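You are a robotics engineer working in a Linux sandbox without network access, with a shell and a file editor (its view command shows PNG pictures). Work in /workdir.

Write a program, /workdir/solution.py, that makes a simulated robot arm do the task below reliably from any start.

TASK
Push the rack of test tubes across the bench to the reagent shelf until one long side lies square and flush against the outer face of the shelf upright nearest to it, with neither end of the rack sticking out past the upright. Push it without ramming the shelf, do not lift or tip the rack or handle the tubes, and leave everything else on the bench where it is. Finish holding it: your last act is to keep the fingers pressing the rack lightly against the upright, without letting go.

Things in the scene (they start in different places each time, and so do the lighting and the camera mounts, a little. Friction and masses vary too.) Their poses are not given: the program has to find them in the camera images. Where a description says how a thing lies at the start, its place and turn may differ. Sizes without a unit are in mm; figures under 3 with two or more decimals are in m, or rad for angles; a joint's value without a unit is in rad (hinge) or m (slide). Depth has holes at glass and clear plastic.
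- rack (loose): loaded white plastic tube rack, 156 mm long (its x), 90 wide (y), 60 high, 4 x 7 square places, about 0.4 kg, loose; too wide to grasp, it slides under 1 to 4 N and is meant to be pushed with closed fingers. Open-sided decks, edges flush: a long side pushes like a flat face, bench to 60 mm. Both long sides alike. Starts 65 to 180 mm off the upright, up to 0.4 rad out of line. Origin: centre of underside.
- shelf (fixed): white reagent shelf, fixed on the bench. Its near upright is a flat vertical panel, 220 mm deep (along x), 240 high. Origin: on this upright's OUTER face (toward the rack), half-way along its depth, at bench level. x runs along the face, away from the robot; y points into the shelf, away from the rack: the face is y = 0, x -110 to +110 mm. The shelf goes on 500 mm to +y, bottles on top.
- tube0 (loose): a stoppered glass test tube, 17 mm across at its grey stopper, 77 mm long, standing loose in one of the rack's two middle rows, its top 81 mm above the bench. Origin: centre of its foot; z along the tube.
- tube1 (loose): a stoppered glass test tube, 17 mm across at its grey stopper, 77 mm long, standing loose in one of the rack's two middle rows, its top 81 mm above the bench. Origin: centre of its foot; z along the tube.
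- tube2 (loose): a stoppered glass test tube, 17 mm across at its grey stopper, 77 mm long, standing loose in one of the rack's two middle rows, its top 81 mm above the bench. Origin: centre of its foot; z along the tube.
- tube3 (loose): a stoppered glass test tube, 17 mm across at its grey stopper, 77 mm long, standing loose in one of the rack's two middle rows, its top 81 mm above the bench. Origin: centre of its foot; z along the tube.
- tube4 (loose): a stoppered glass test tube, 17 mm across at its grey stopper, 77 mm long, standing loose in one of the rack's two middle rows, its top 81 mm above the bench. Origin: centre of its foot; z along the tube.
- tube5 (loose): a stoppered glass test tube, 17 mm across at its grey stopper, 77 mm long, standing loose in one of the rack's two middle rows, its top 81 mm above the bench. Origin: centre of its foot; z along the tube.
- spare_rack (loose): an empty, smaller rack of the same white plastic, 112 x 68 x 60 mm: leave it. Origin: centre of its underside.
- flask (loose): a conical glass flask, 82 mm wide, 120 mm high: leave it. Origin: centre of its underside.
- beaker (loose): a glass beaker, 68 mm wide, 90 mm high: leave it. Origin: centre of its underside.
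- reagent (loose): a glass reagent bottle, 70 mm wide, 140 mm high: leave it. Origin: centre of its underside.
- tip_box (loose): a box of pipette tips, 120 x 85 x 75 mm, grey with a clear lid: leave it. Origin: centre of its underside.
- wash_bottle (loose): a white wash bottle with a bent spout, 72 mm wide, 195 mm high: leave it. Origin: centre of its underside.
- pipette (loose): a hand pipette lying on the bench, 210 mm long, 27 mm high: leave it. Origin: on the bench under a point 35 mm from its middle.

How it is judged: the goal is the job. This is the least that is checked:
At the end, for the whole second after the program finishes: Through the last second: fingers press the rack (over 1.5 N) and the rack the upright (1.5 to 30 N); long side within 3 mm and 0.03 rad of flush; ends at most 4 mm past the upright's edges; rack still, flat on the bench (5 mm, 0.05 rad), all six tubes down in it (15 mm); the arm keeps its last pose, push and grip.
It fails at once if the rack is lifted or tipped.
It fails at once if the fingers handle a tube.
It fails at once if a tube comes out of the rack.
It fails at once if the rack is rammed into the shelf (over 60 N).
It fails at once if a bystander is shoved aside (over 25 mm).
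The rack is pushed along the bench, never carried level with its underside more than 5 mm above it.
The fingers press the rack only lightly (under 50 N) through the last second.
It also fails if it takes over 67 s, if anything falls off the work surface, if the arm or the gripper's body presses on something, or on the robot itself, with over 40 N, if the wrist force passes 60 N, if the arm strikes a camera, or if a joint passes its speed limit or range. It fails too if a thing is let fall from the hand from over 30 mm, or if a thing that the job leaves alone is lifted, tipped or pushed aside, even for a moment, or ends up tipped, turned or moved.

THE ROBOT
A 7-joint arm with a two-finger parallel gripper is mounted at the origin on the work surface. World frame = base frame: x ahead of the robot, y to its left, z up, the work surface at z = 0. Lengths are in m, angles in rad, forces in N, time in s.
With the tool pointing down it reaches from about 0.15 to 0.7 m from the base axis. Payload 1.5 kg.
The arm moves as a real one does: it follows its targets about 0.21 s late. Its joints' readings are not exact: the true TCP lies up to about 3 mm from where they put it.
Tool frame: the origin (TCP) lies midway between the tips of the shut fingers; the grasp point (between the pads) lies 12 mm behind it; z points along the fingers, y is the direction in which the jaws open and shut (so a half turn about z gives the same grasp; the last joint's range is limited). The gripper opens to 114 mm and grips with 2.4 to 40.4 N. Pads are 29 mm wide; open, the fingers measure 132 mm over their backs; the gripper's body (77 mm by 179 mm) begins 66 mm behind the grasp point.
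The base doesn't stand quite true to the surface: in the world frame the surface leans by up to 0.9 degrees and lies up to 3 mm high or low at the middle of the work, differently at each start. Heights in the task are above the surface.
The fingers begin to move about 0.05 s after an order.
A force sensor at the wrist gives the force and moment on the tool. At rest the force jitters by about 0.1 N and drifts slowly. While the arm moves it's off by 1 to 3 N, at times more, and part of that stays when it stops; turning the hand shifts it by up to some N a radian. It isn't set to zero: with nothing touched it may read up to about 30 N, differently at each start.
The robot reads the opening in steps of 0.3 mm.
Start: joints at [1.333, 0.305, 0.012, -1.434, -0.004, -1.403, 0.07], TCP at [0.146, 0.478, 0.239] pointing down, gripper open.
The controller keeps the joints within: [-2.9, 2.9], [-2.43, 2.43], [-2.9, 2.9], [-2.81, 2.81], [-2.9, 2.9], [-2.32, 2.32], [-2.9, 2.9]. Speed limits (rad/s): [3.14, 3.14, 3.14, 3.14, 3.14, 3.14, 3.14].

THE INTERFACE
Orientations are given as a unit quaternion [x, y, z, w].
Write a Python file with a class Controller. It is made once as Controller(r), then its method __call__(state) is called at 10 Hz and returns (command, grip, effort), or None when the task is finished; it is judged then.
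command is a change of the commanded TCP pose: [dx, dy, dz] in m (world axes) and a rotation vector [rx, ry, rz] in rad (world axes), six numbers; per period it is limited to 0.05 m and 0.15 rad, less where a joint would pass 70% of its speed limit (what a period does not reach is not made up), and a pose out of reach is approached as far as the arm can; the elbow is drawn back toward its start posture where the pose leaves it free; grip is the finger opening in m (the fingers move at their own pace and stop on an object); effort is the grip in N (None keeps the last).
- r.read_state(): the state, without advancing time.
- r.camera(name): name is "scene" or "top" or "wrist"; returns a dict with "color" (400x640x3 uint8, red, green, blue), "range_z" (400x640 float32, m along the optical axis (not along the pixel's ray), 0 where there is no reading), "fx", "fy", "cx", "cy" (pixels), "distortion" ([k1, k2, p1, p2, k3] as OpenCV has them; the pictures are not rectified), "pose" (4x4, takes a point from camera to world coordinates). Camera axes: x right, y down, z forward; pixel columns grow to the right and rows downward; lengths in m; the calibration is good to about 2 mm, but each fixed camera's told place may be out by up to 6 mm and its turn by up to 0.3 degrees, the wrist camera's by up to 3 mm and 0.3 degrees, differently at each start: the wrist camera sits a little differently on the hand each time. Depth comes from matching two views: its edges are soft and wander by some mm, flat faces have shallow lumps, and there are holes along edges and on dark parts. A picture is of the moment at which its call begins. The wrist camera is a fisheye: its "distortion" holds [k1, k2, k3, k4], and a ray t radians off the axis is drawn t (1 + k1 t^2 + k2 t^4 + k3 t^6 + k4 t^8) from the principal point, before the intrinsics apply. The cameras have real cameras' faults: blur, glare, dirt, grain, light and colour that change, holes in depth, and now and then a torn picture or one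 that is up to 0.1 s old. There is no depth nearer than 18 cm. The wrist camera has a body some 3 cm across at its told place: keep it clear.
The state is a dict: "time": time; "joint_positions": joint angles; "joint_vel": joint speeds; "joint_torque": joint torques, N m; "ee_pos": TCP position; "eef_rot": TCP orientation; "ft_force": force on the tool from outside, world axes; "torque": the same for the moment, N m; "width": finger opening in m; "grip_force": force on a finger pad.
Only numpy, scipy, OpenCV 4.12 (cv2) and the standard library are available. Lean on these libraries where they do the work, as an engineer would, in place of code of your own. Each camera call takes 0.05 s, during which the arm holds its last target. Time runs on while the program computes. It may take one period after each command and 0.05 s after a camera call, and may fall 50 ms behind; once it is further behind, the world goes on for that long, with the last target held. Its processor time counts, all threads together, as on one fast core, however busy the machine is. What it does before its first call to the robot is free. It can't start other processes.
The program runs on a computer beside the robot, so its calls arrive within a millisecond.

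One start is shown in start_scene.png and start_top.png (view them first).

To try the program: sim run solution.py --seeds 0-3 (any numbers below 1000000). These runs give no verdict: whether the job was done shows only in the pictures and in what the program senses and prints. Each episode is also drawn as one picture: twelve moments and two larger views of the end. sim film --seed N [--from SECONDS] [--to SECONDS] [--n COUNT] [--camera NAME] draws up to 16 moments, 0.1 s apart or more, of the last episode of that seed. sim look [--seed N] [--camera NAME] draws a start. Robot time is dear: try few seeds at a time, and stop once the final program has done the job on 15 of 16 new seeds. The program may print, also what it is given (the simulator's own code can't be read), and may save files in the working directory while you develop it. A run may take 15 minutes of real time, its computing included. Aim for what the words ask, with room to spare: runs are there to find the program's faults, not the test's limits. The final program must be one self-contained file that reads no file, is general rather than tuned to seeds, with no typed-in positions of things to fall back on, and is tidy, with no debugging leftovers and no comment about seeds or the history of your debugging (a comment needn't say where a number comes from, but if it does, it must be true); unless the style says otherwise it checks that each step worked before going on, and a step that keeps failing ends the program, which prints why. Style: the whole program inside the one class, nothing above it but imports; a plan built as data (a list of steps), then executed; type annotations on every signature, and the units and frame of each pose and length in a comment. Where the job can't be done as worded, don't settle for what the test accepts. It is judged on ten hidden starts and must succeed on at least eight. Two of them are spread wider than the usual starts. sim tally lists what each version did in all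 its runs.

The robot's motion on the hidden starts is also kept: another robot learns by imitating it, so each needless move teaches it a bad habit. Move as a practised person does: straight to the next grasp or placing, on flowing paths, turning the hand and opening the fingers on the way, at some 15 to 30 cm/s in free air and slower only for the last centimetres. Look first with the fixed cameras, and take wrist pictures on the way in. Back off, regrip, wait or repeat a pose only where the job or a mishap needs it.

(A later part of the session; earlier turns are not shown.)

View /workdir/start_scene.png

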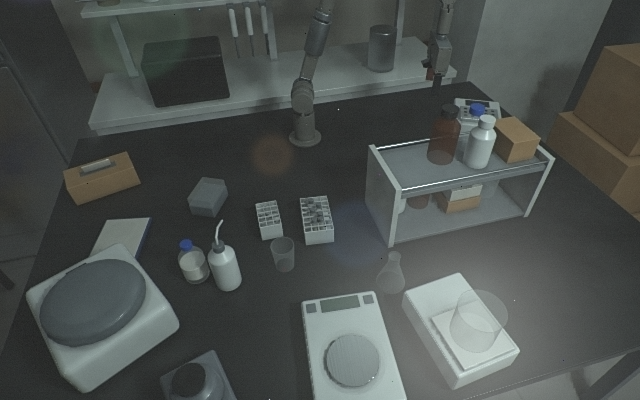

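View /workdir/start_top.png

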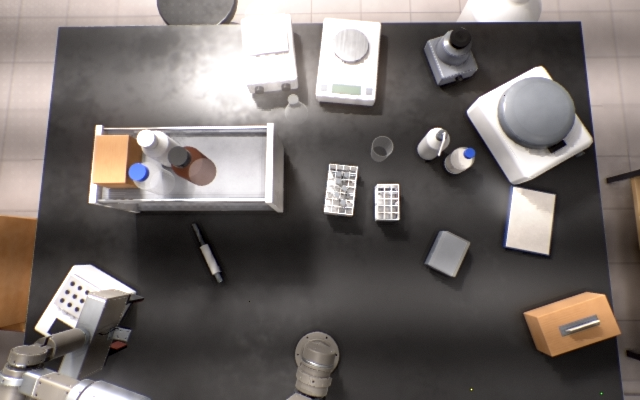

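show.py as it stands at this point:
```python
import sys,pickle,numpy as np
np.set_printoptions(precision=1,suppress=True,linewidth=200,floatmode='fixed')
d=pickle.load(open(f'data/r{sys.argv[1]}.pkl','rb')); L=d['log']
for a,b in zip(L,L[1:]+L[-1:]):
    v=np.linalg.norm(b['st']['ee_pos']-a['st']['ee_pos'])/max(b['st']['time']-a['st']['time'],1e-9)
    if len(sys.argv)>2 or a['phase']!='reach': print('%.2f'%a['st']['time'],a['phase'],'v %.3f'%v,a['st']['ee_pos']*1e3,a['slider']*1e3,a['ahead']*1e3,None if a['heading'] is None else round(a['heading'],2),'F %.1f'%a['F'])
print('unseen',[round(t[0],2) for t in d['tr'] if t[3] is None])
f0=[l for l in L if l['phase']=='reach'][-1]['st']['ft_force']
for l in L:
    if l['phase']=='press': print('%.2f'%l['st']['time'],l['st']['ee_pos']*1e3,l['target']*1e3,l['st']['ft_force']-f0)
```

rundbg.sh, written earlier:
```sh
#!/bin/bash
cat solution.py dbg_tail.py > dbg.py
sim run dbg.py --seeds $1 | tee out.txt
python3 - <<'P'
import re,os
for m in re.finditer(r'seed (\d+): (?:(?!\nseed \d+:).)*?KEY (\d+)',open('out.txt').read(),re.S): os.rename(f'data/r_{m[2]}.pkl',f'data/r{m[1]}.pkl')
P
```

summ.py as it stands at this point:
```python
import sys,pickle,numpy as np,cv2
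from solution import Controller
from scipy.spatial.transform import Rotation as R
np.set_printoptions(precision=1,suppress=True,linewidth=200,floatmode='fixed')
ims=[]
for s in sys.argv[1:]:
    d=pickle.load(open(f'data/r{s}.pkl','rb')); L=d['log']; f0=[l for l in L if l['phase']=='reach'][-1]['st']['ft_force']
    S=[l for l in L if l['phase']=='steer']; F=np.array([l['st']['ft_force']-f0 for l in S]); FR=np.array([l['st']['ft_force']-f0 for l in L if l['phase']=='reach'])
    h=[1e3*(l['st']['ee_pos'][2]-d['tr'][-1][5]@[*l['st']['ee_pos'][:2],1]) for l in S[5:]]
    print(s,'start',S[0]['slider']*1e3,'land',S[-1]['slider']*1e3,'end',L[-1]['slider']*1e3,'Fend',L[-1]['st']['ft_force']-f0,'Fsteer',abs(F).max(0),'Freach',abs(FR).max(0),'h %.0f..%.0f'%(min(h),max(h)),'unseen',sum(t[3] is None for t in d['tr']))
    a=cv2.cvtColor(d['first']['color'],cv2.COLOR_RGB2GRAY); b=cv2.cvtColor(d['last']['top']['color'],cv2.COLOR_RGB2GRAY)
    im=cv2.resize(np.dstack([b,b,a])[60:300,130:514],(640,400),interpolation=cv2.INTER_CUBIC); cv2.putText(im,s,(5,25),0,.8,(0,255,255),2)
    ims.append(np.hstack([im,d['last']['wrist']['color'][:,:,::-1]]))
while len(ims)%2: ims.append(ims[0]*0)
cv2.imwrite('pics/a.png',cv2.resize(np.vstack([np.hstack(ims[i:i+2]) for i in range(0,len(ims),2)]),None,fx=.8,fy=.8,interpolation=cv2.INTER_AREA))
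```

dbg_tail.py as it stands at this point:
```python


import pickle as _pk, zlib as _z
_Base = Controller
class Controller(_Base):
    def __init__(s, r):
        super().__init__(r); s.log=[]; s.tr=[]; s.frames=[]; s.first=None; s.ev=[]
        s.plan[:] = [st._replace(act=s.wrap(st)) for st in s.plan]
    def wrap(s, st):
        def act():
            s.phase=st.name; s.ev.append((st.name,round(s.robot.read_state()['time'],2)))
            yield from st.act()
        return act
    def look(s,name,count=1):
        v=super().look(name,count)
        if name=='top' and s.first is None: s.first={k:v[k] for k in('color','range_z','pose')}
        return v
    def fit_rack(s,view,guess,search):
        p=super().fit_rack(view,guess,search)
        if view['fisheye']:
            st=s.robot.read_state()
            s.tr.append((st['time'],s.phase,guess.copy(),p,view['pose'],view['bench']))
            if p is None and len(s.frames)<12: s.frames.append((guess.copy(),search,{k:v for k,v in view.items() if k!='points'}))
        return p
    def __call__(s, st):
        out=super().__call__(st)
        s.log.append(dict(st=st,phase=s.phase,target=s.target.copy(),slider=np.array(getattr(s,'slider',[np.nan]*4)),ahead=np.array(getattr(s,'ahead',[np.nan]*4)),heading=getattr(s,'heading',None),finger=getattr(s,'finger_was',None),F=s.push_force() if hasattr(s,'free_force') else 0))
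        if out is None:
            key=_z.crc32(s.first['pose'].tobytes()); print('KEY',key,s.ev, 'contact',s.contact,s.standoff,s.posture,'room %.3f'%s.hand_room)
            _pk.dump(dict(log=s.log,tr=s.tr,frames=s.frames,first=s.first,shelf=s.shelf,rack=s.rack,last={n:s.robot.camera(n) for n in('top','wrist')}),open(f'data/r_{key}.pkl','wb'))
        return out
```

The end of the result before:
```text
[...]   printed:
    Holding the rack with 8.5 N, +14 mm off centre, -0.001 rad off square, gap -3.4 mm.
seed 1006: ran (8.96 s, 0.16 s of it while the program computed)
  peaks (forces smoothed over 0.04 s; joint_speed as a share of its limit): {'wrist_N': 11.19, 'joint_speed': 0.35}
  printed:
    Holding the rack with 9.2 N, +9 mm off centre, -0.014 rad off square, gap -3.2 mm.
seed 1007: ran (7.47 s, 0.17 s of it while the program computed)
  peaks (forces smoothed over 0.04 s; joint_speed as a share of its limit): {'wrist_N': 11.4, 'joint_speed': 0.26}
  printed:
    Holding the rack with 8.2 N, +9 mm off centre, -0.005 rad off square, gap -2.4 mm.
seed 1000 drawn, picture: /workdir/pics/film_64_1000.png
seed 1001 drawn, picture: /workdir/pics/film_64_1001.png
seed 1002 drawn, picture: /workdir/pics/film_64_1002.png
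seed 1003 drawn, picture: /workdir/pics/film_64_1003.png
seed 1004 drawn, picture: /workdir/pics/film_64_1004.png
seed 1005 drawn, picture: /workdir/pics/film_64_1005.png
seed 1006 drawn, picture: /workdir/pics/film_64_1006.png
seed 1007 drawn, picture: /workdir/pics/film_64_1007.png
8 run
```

```bash
cd /workdir; cat > sheet.py <<'E'
import sys,glob,cv2,numpy as np
ims=[]
for s in sys.argv[1:]:
    im=cv2.imread(sorted(glob.glob(f'pics/film_*_{s}.png'))[-1])
    a,b=im[0:225,0:300],im[450:675,900:1200]
    g=lambda x:cv2.cvtColor(x,cv2.COLOR_BGR2GRAY)
    ov=cv2.resize(np.dstack([g(b),g(b),g(a)])[50:200,40:240],(600,450),interpolation=cv2.INTER_CUBIC)
    t=cv2.resize(np.hstack([im[675:1125,:600],ov]),None,fx=.85,fy=.85,interpolation=cv2.INTER_AREA); cv2.putText(t,s,(5,45),0,.8,(0,255,255),2); ims.append(t)
cv2.imwrite('pics/a.png',np.vstack([np.hstack(ims[i:i+2]) for i in range(0,len(ims),2)]))
E
python3 sheet.py 100{0..7}
```

View /workdir/pics/a.png

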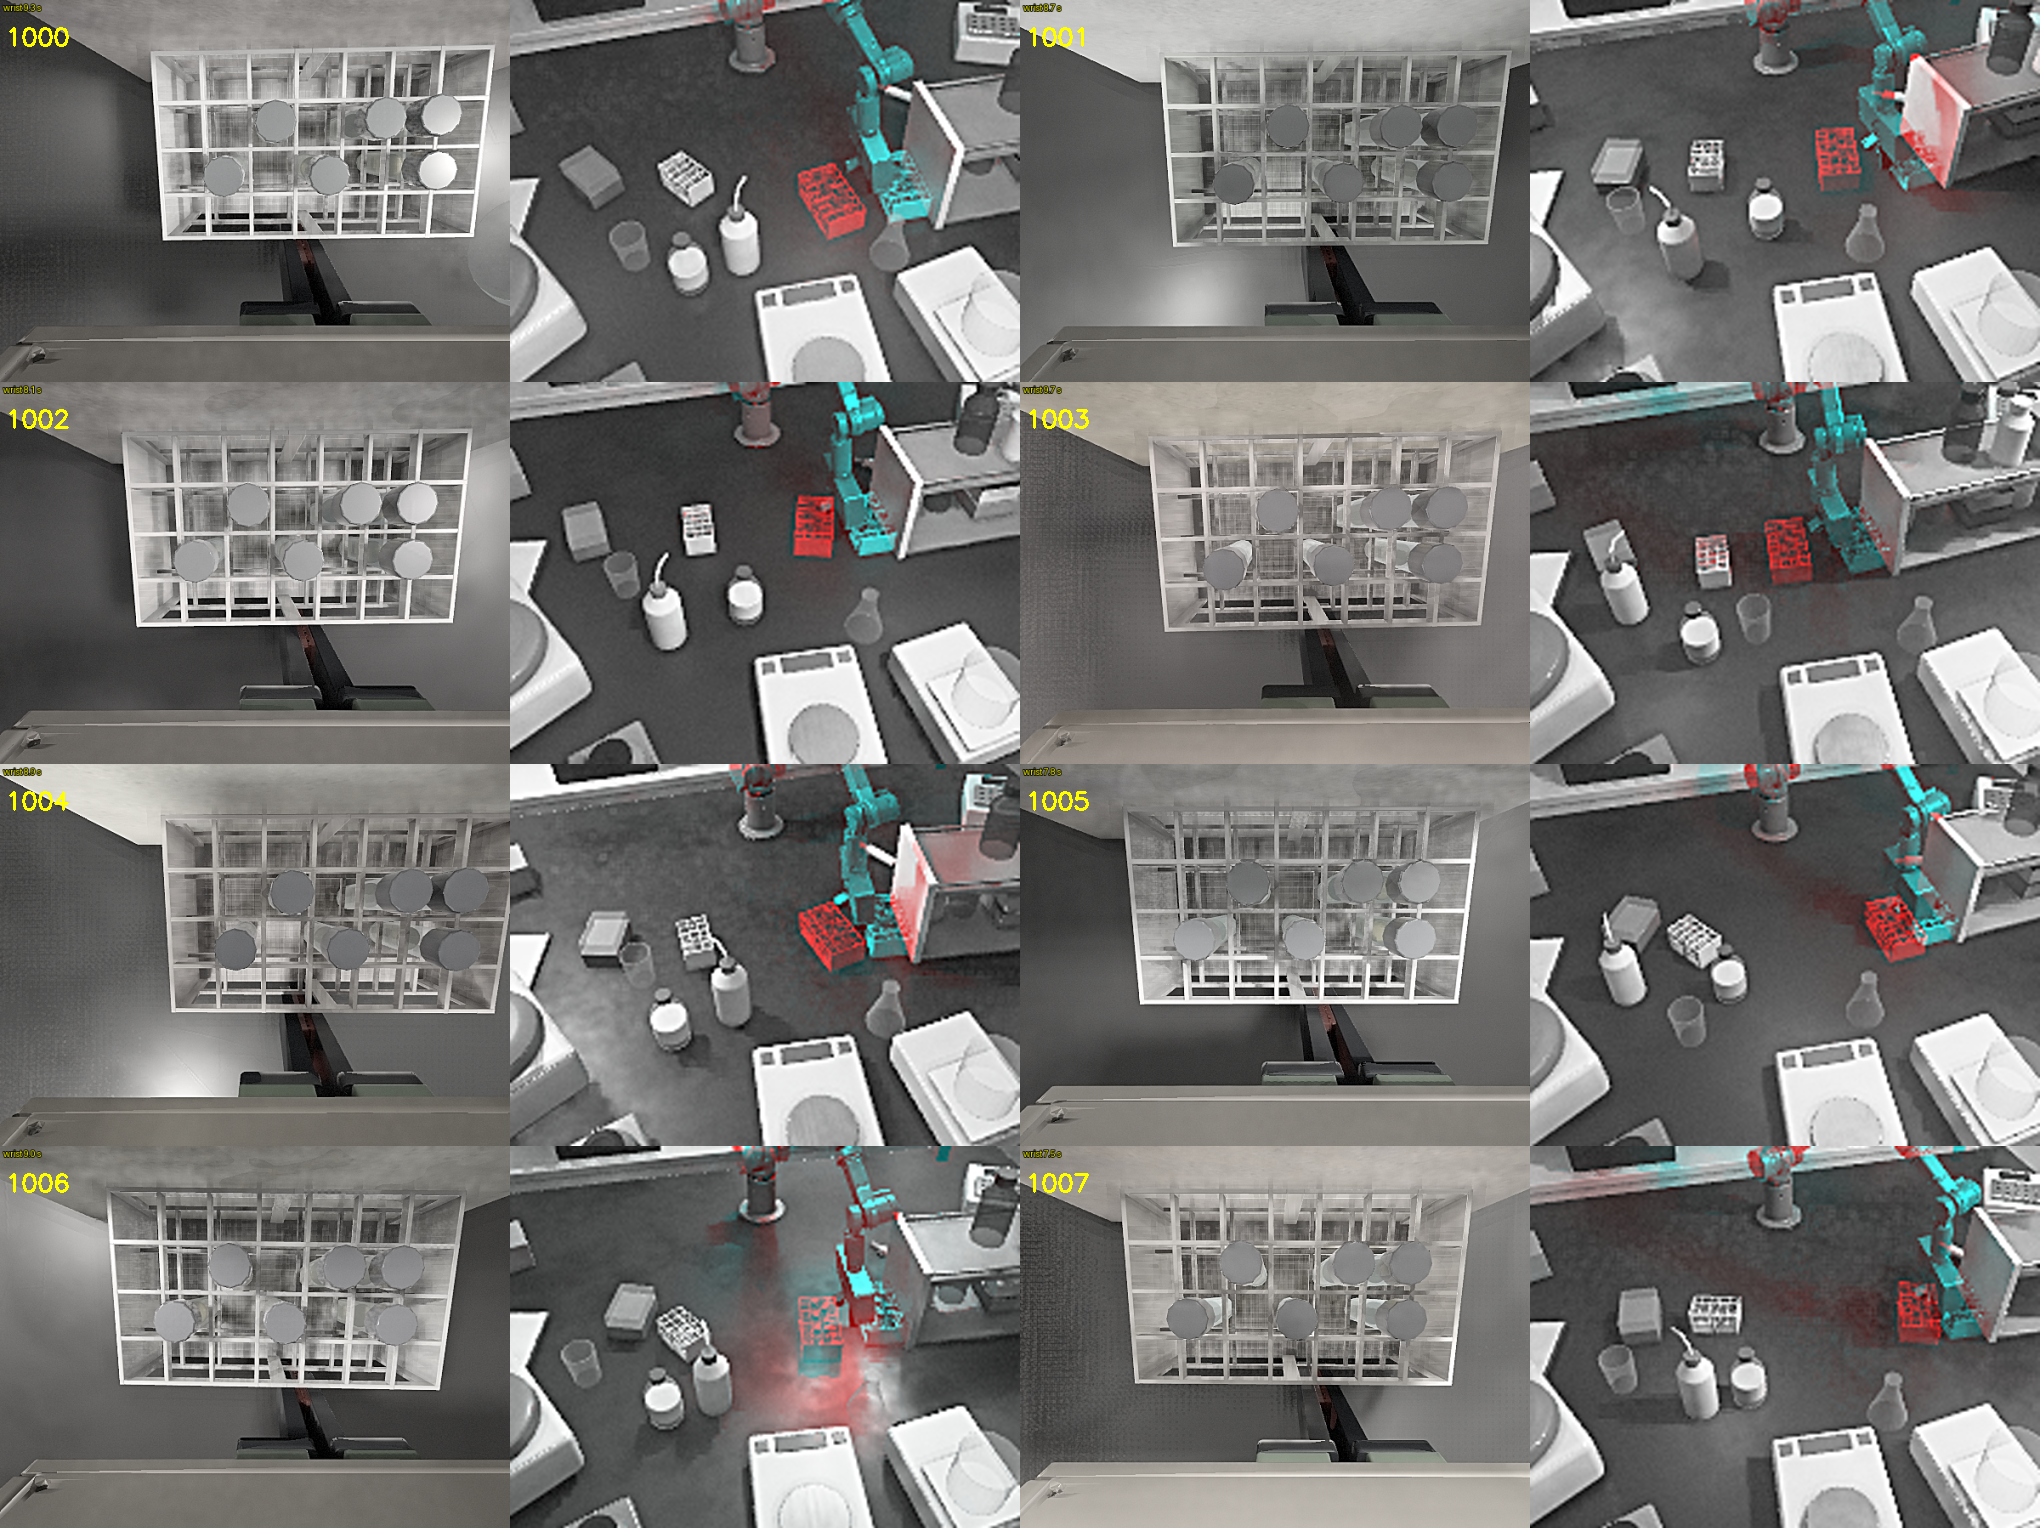

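```bash
cd /workdir; sim film --seed 1003 --from 2.6 --to 5.6 --n 12 --camera wrist; python3 - <<'E'
import cv2,numpy as np
im=cv2.imread('pics/film_64_1003.png',0).astype(np.float32)
a,b=im[0:225,0:300],im[450:675,900:1200]
for name,(y,x) in dict(spare=(108,100),beaker=(130,117),reagent=(136,96)).items():
    A,B=(np.ascontiguousarray(k[y:y+28,x:x+26]) for k in (a,b))
    print(name,cv2.findTransformECC(A,B,np.eye(2,3,dtype=np.float32),cv2.MOTION_TRANSLATION)[1][:,2])
E
sim run solution.py --seeds 1008-1015 | grep -v drawn; python3 sheet.py 10{08..15}
```

View /workdir/pics/a.png

```text
picture: /workdir/pics/part_0_1003.png
spare [-0.0227187  0.4343079]
beaker [-0.01553499  0.11958259]
reagent [-0.00078172  0.00271776]
seed 1008: ran (8.3 s, 0.15 s of it while the program computed)
  peaks (forces smoothed over 0.04 s; joint_speed as a share of its limit): {'wrist_N': 7.68, 'joint_speed': 0.34}
  printed:
    Holding the rack with 7.7 N, +31 mm off centre, -0.005 rad off square, gap -0.5 mm.
seed 1009: ran (8.87 s, 0.17 s of it while the program computed)
  peaks (forces smoothed over 0.04 s; joint_speed as a share of its limit): {'wrist_N': 8.7, 'joint_speed': 0.4}
  printed:
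    Holding the rack with 7.9 N, +4 mm off centre, -0.009 rad off square, gap -1.7 mm.
seed 1010: ran (8.1 s, 0.15 s of it while the program computed)
  peaks (forces smoothed over 0.04 s; joint_speed as a share of its limit): {'wrist_N': 10.83, 'joint_speed': 0.39}
  printed:
    Holding the rack with 8.4 N, +10 mm off centre, -0.009 rad off square, gap -1.7 mm.
seed 1011: ran (8.51 s, 0.16 s of it while the program computed)
  peaks (forces smoothed over 0.04 s; joint_speed as a share of its limit): {'wrist_N': 12.03, 'joint_speed': 0.39}
  printed:
    Holding the rack with 9.0 N, -6 mm off centre, +0.025 rad off square, gap -1.9 mm.
seed 1012: ran (7.94 s, 0.14 s of it while the program computed)
  peaks (forces smoothed over 0.04 s; joint_speed as a share of its limit): {'wrist_N': 10.06, 'joint_speed': 0.28}
  printed:
    Holding the rack with 7.9 N, +6 mm off centre, +0.003 rad off square, gap +1.2 mm.
seed 1013: ran (8.77 s, 0.17 s of it while the program computed)
  peaks (forces smoothed over 0.04 s; joint_speed as a share of its limit): {'wrist_N': 10.25, 'joint_speed': 0.35}
  printed:
    Holding the rack with 7.5 N, +9 mm off centre, +0.011 rad off square, gap -3.6 mm.
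seed 1014: ran (8.72 s, 0.12 s of it while the program computed)
  peaks (forces smoothed over 0.04 s; joint_speed as a share of its limit): {'wrist_N': 9.71, 'joint_speed': 0.35}
  printed:
    Holding the rack with 9.5 N, +2 mm off centre, +0.004 rad off square, gap -1.9 mm.
seed 1015: ran (8.77 s, 0.17 s of it while the program computed)
  peaks (forces smoothed over 0.04 s; joint_speed as a share of its limit): {'wrist_N': 11.3, 'joint_speed': 0.36}
  printed:
    Holding the rack with 8.6 N, -7 mm off centre, +0.003 rad off square, gap -3.2 mm.
8 run
```

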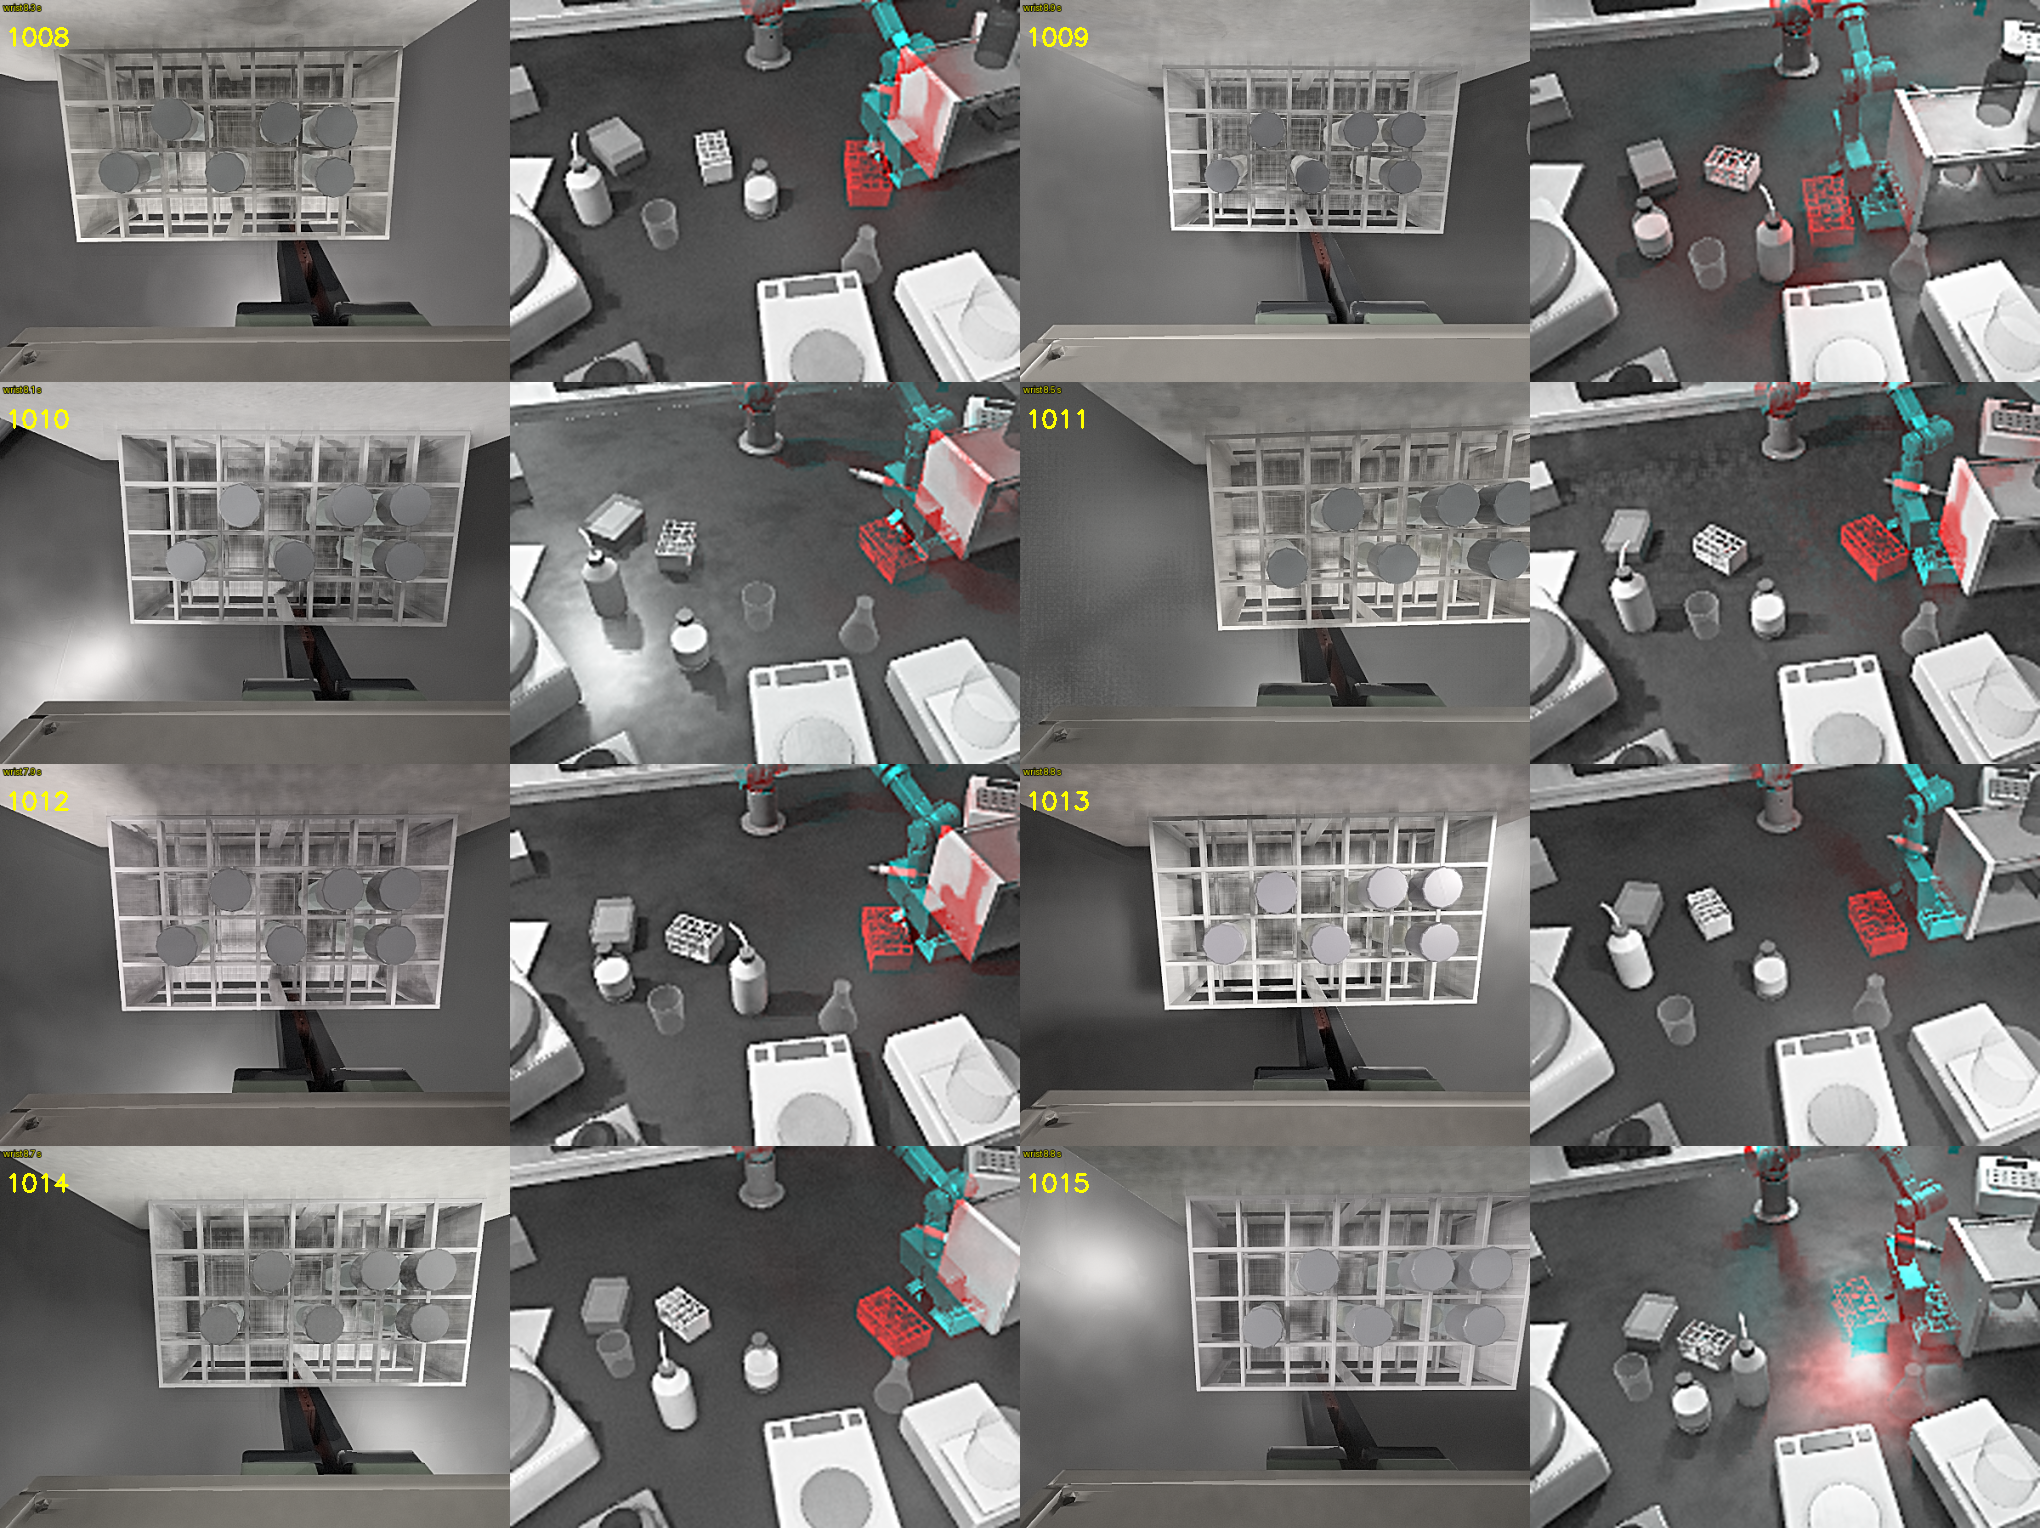

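```bash
cd /workdir; sed -i "s/heading=getattr(s,'heading',None)/heading=None/" dbg_tail.py; ./rundbg.sh 1008,1011 | grep -v drawn; python3 show.py 1008 | head -24; python3 summ.py 1008 1011; sim film --seed 1003 --from 0 --to 9.6 --n 2 --camera top
```

View /workdir/pics/part_0_1003.png

```text
seed 1008: ran (8.81 s, 0.16 s of it while the program computed)
  peaks (forces smoothed over 0.04 s; joint_speed as a share of its limit): {'wrist_N': 8.0, 'joint_speed': 0.34}
  printed:
    Holding the rack with 8.0 N, +29 mm off centre, -0.005 rad off square, gap -0.4 mm.
    KEY 987756770 [('survey', 0.0), ('reach', 0.41), ('steer', 3.71), ('press', 5.86)] contact 0.039999999999999994 0.022 [0.14  0.016 0.   ] room 0.088
seed 1011: ran (8.47 s, 0.12 s of it while the program computed)
  peaks (forces smoothed over 0.04 s; joint_speed as a share of its limit): {'wrist_N': 12.78, 'joint_speed': 0.39}
  printed:
    Holding the rack with 10.0 N, -7 mm off centre, +0.023 rad off square, gap -1.5 mm.
    KEY 3971487783 [('survey', 0.0), ('reach', 0.38), ('steer', 3.58), ('press', 6.33)] contact -0.025 0.022 [0.14  0.016 0.   ] room 0.159
2 run
3.71 steer v 0.076 [591.1  33.9  54.4] [  58.1 -153.3 -389.1   40.9] [  58.1 -153.3 -389.1   41.4] None F 0.2
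3.86 steer v 0.061 [593.4  33.3  43.1] [  57.9 -153.2 -388.9   43.4] [  57.9 -153.2 -388.9   42.0] None F 0.5
4.01 steer v 0.051 [592.8  36.0  34.4] [  58.1 -153.5 -386.2   41.9] [  58.1 -153.5 -386.2   39.8] None F -0.1
4.16 steer v 0.070 [592.0  41.3  28.9] [  58.2 -153.3 -387.4   39.9] [  59.2 -151.5 -356.8   43.4] None F 0.2
4.31 steer v 0.080 [593.2  50.7  24.3] [  58.3 -153.3 -387.3   38.5] [  61.7 -145.9 -285.0   38.5] None F 0.4
4.46 steer v 0.088 [601.2  59.5  24.3] [  61.1 -149.0 -304.8   39.0] [  65.3 -143.4 -193.4   39.0] None F 0.5
4.61 steer v 0.063 [609.6  69.8  24.8] [  64.6 -142.5 -200.0   39.1] [  66.3 -134.4  -98.6   39.1] None F -0.5
4.76 steer v 0.076 [615.7  77.0  25.4] [  67.2 -138.2 -133.0   39.3] [  64.1 -127.2  -69.1   39.3] None F 0.6
4.91 steer v 0.080 [618.0  88.1  26.1] [  68.2 -134.6  -89.2   39.0] [  63.8 -123.4  -34.8   38.9] None F 0.9
5.06 steer v 0.088 [615.4  99.8  25.7] [  64.5 -119.3  -25.8   38.9] [  61.4 -109.0   49.1   38.9] None F 0.6
5.21 steer v 0.089 [612.1 112.5  25.1] [  61.1 -108.1   20.9   38.5] [ 57.8 -98.0  99.1  38.5] None F 1.0
5.36 steer v 0.073 [609.9 125.7  26.0] [ 57.7 -97.1  80.0  38.4] [ 51.6 -86.8 134.0  38.4] None F 0.4
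5.51 steer v 0.084 [607.5 136.3  25.8] [ 54.4 -88.5 131.1  38.3] [ 47.9 -78.8 182.0  38.3] None F 1.0
5.66 steer v 0.070 [601.5 147.5  26.1] [ 50.4 -81.1 157.2  37.4] [ 45.4 -74.2 192.1  37.3] None F 0.6
5.81 press v 0.045 [596.1 156.5  26.7] [ 43.5 -69.7 200.3  37.7] [ 39.4 -64.4 228.7  37.7] None F 0.6
5.96 press v 0.033 [592.0 162.0  27.2] [ 43.5 -69.7 200.3  37.7] [ 39.4 -64.4 228.7  37.7] None F 0.6
6.06 press v 0.024 [589.6 164.1  27.3] [ 43.5 -69.7 200.3  37.7] [ 39.4 -64.4 228.7  37.7] None F 0.4
6.16 press v 0.035 [587.2 164.3  27.3] [ 43.5 -69.7 200.3  37.7] [ 39.4 -64.4 228.7  37.7] None F 2.0
6.26 press v 0.032 [583.7 164.5  27.3] [ 43.5 -69.7 200.3  37.7] [ 39.4 -64.4 228.7  37.7] None F 1.7
6.36 press v 0.045 [580.5 164.8  27.3] [ 43.5 -69.7 200.3  37.7] [ 39.4 -64.4 228.7  37.7] None F 2.0
6.46 press v 0.045 [576.1 165.6  27.2] [ 43.5 -69.7 200.3  37.7] [ 39.4 -64.4 228.7  37.7] None F 2.8
6.56 press v 0.035 [571.8 166.8  27.2] [ 43.5 -69.7 200.3  37.7] [ 39.4 -64.4 228.7  37.7] None F 2.7
6.66 press v 0.003 [568.5 168.2  27.2] [ 43.5 -69.7 200.3  37.7] [ 39.4 -64.4 228.7  37.7] None F 3.3
6.76 press v 0.001 [568.2 168.3  27.3] [ 43.5 -69.7 200.3  37.7] [ 39.4 -64.4 228.7  37.7] None F 5.9
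1008 start [  58.1 -153.3 -389.1   40.9] land [ 50.4 -81.1 157.2  37.4] end [ 29.0 -45.0  -5.5  37.3] Fend [ 0.8 -7.9  0.4] Fsteer [1.1 1.1 1.8] Freach [1.3 2.2 1.3] h 16..17 unseen 0
1011 start [ -39.7 -193.0  409.2  -21.1] land [-14.5 -62.5  18.5 -24.9] end [ -7.5 -45.2  22.6 -24.9] Fend [-3.1 -9.6  5.4] Fsteer [1.0 1.6 1.3] Freach [1.5 2.0 1.7] h 15..20 unseen 0
picture: /workdir/pics/part_1_1003.png
```

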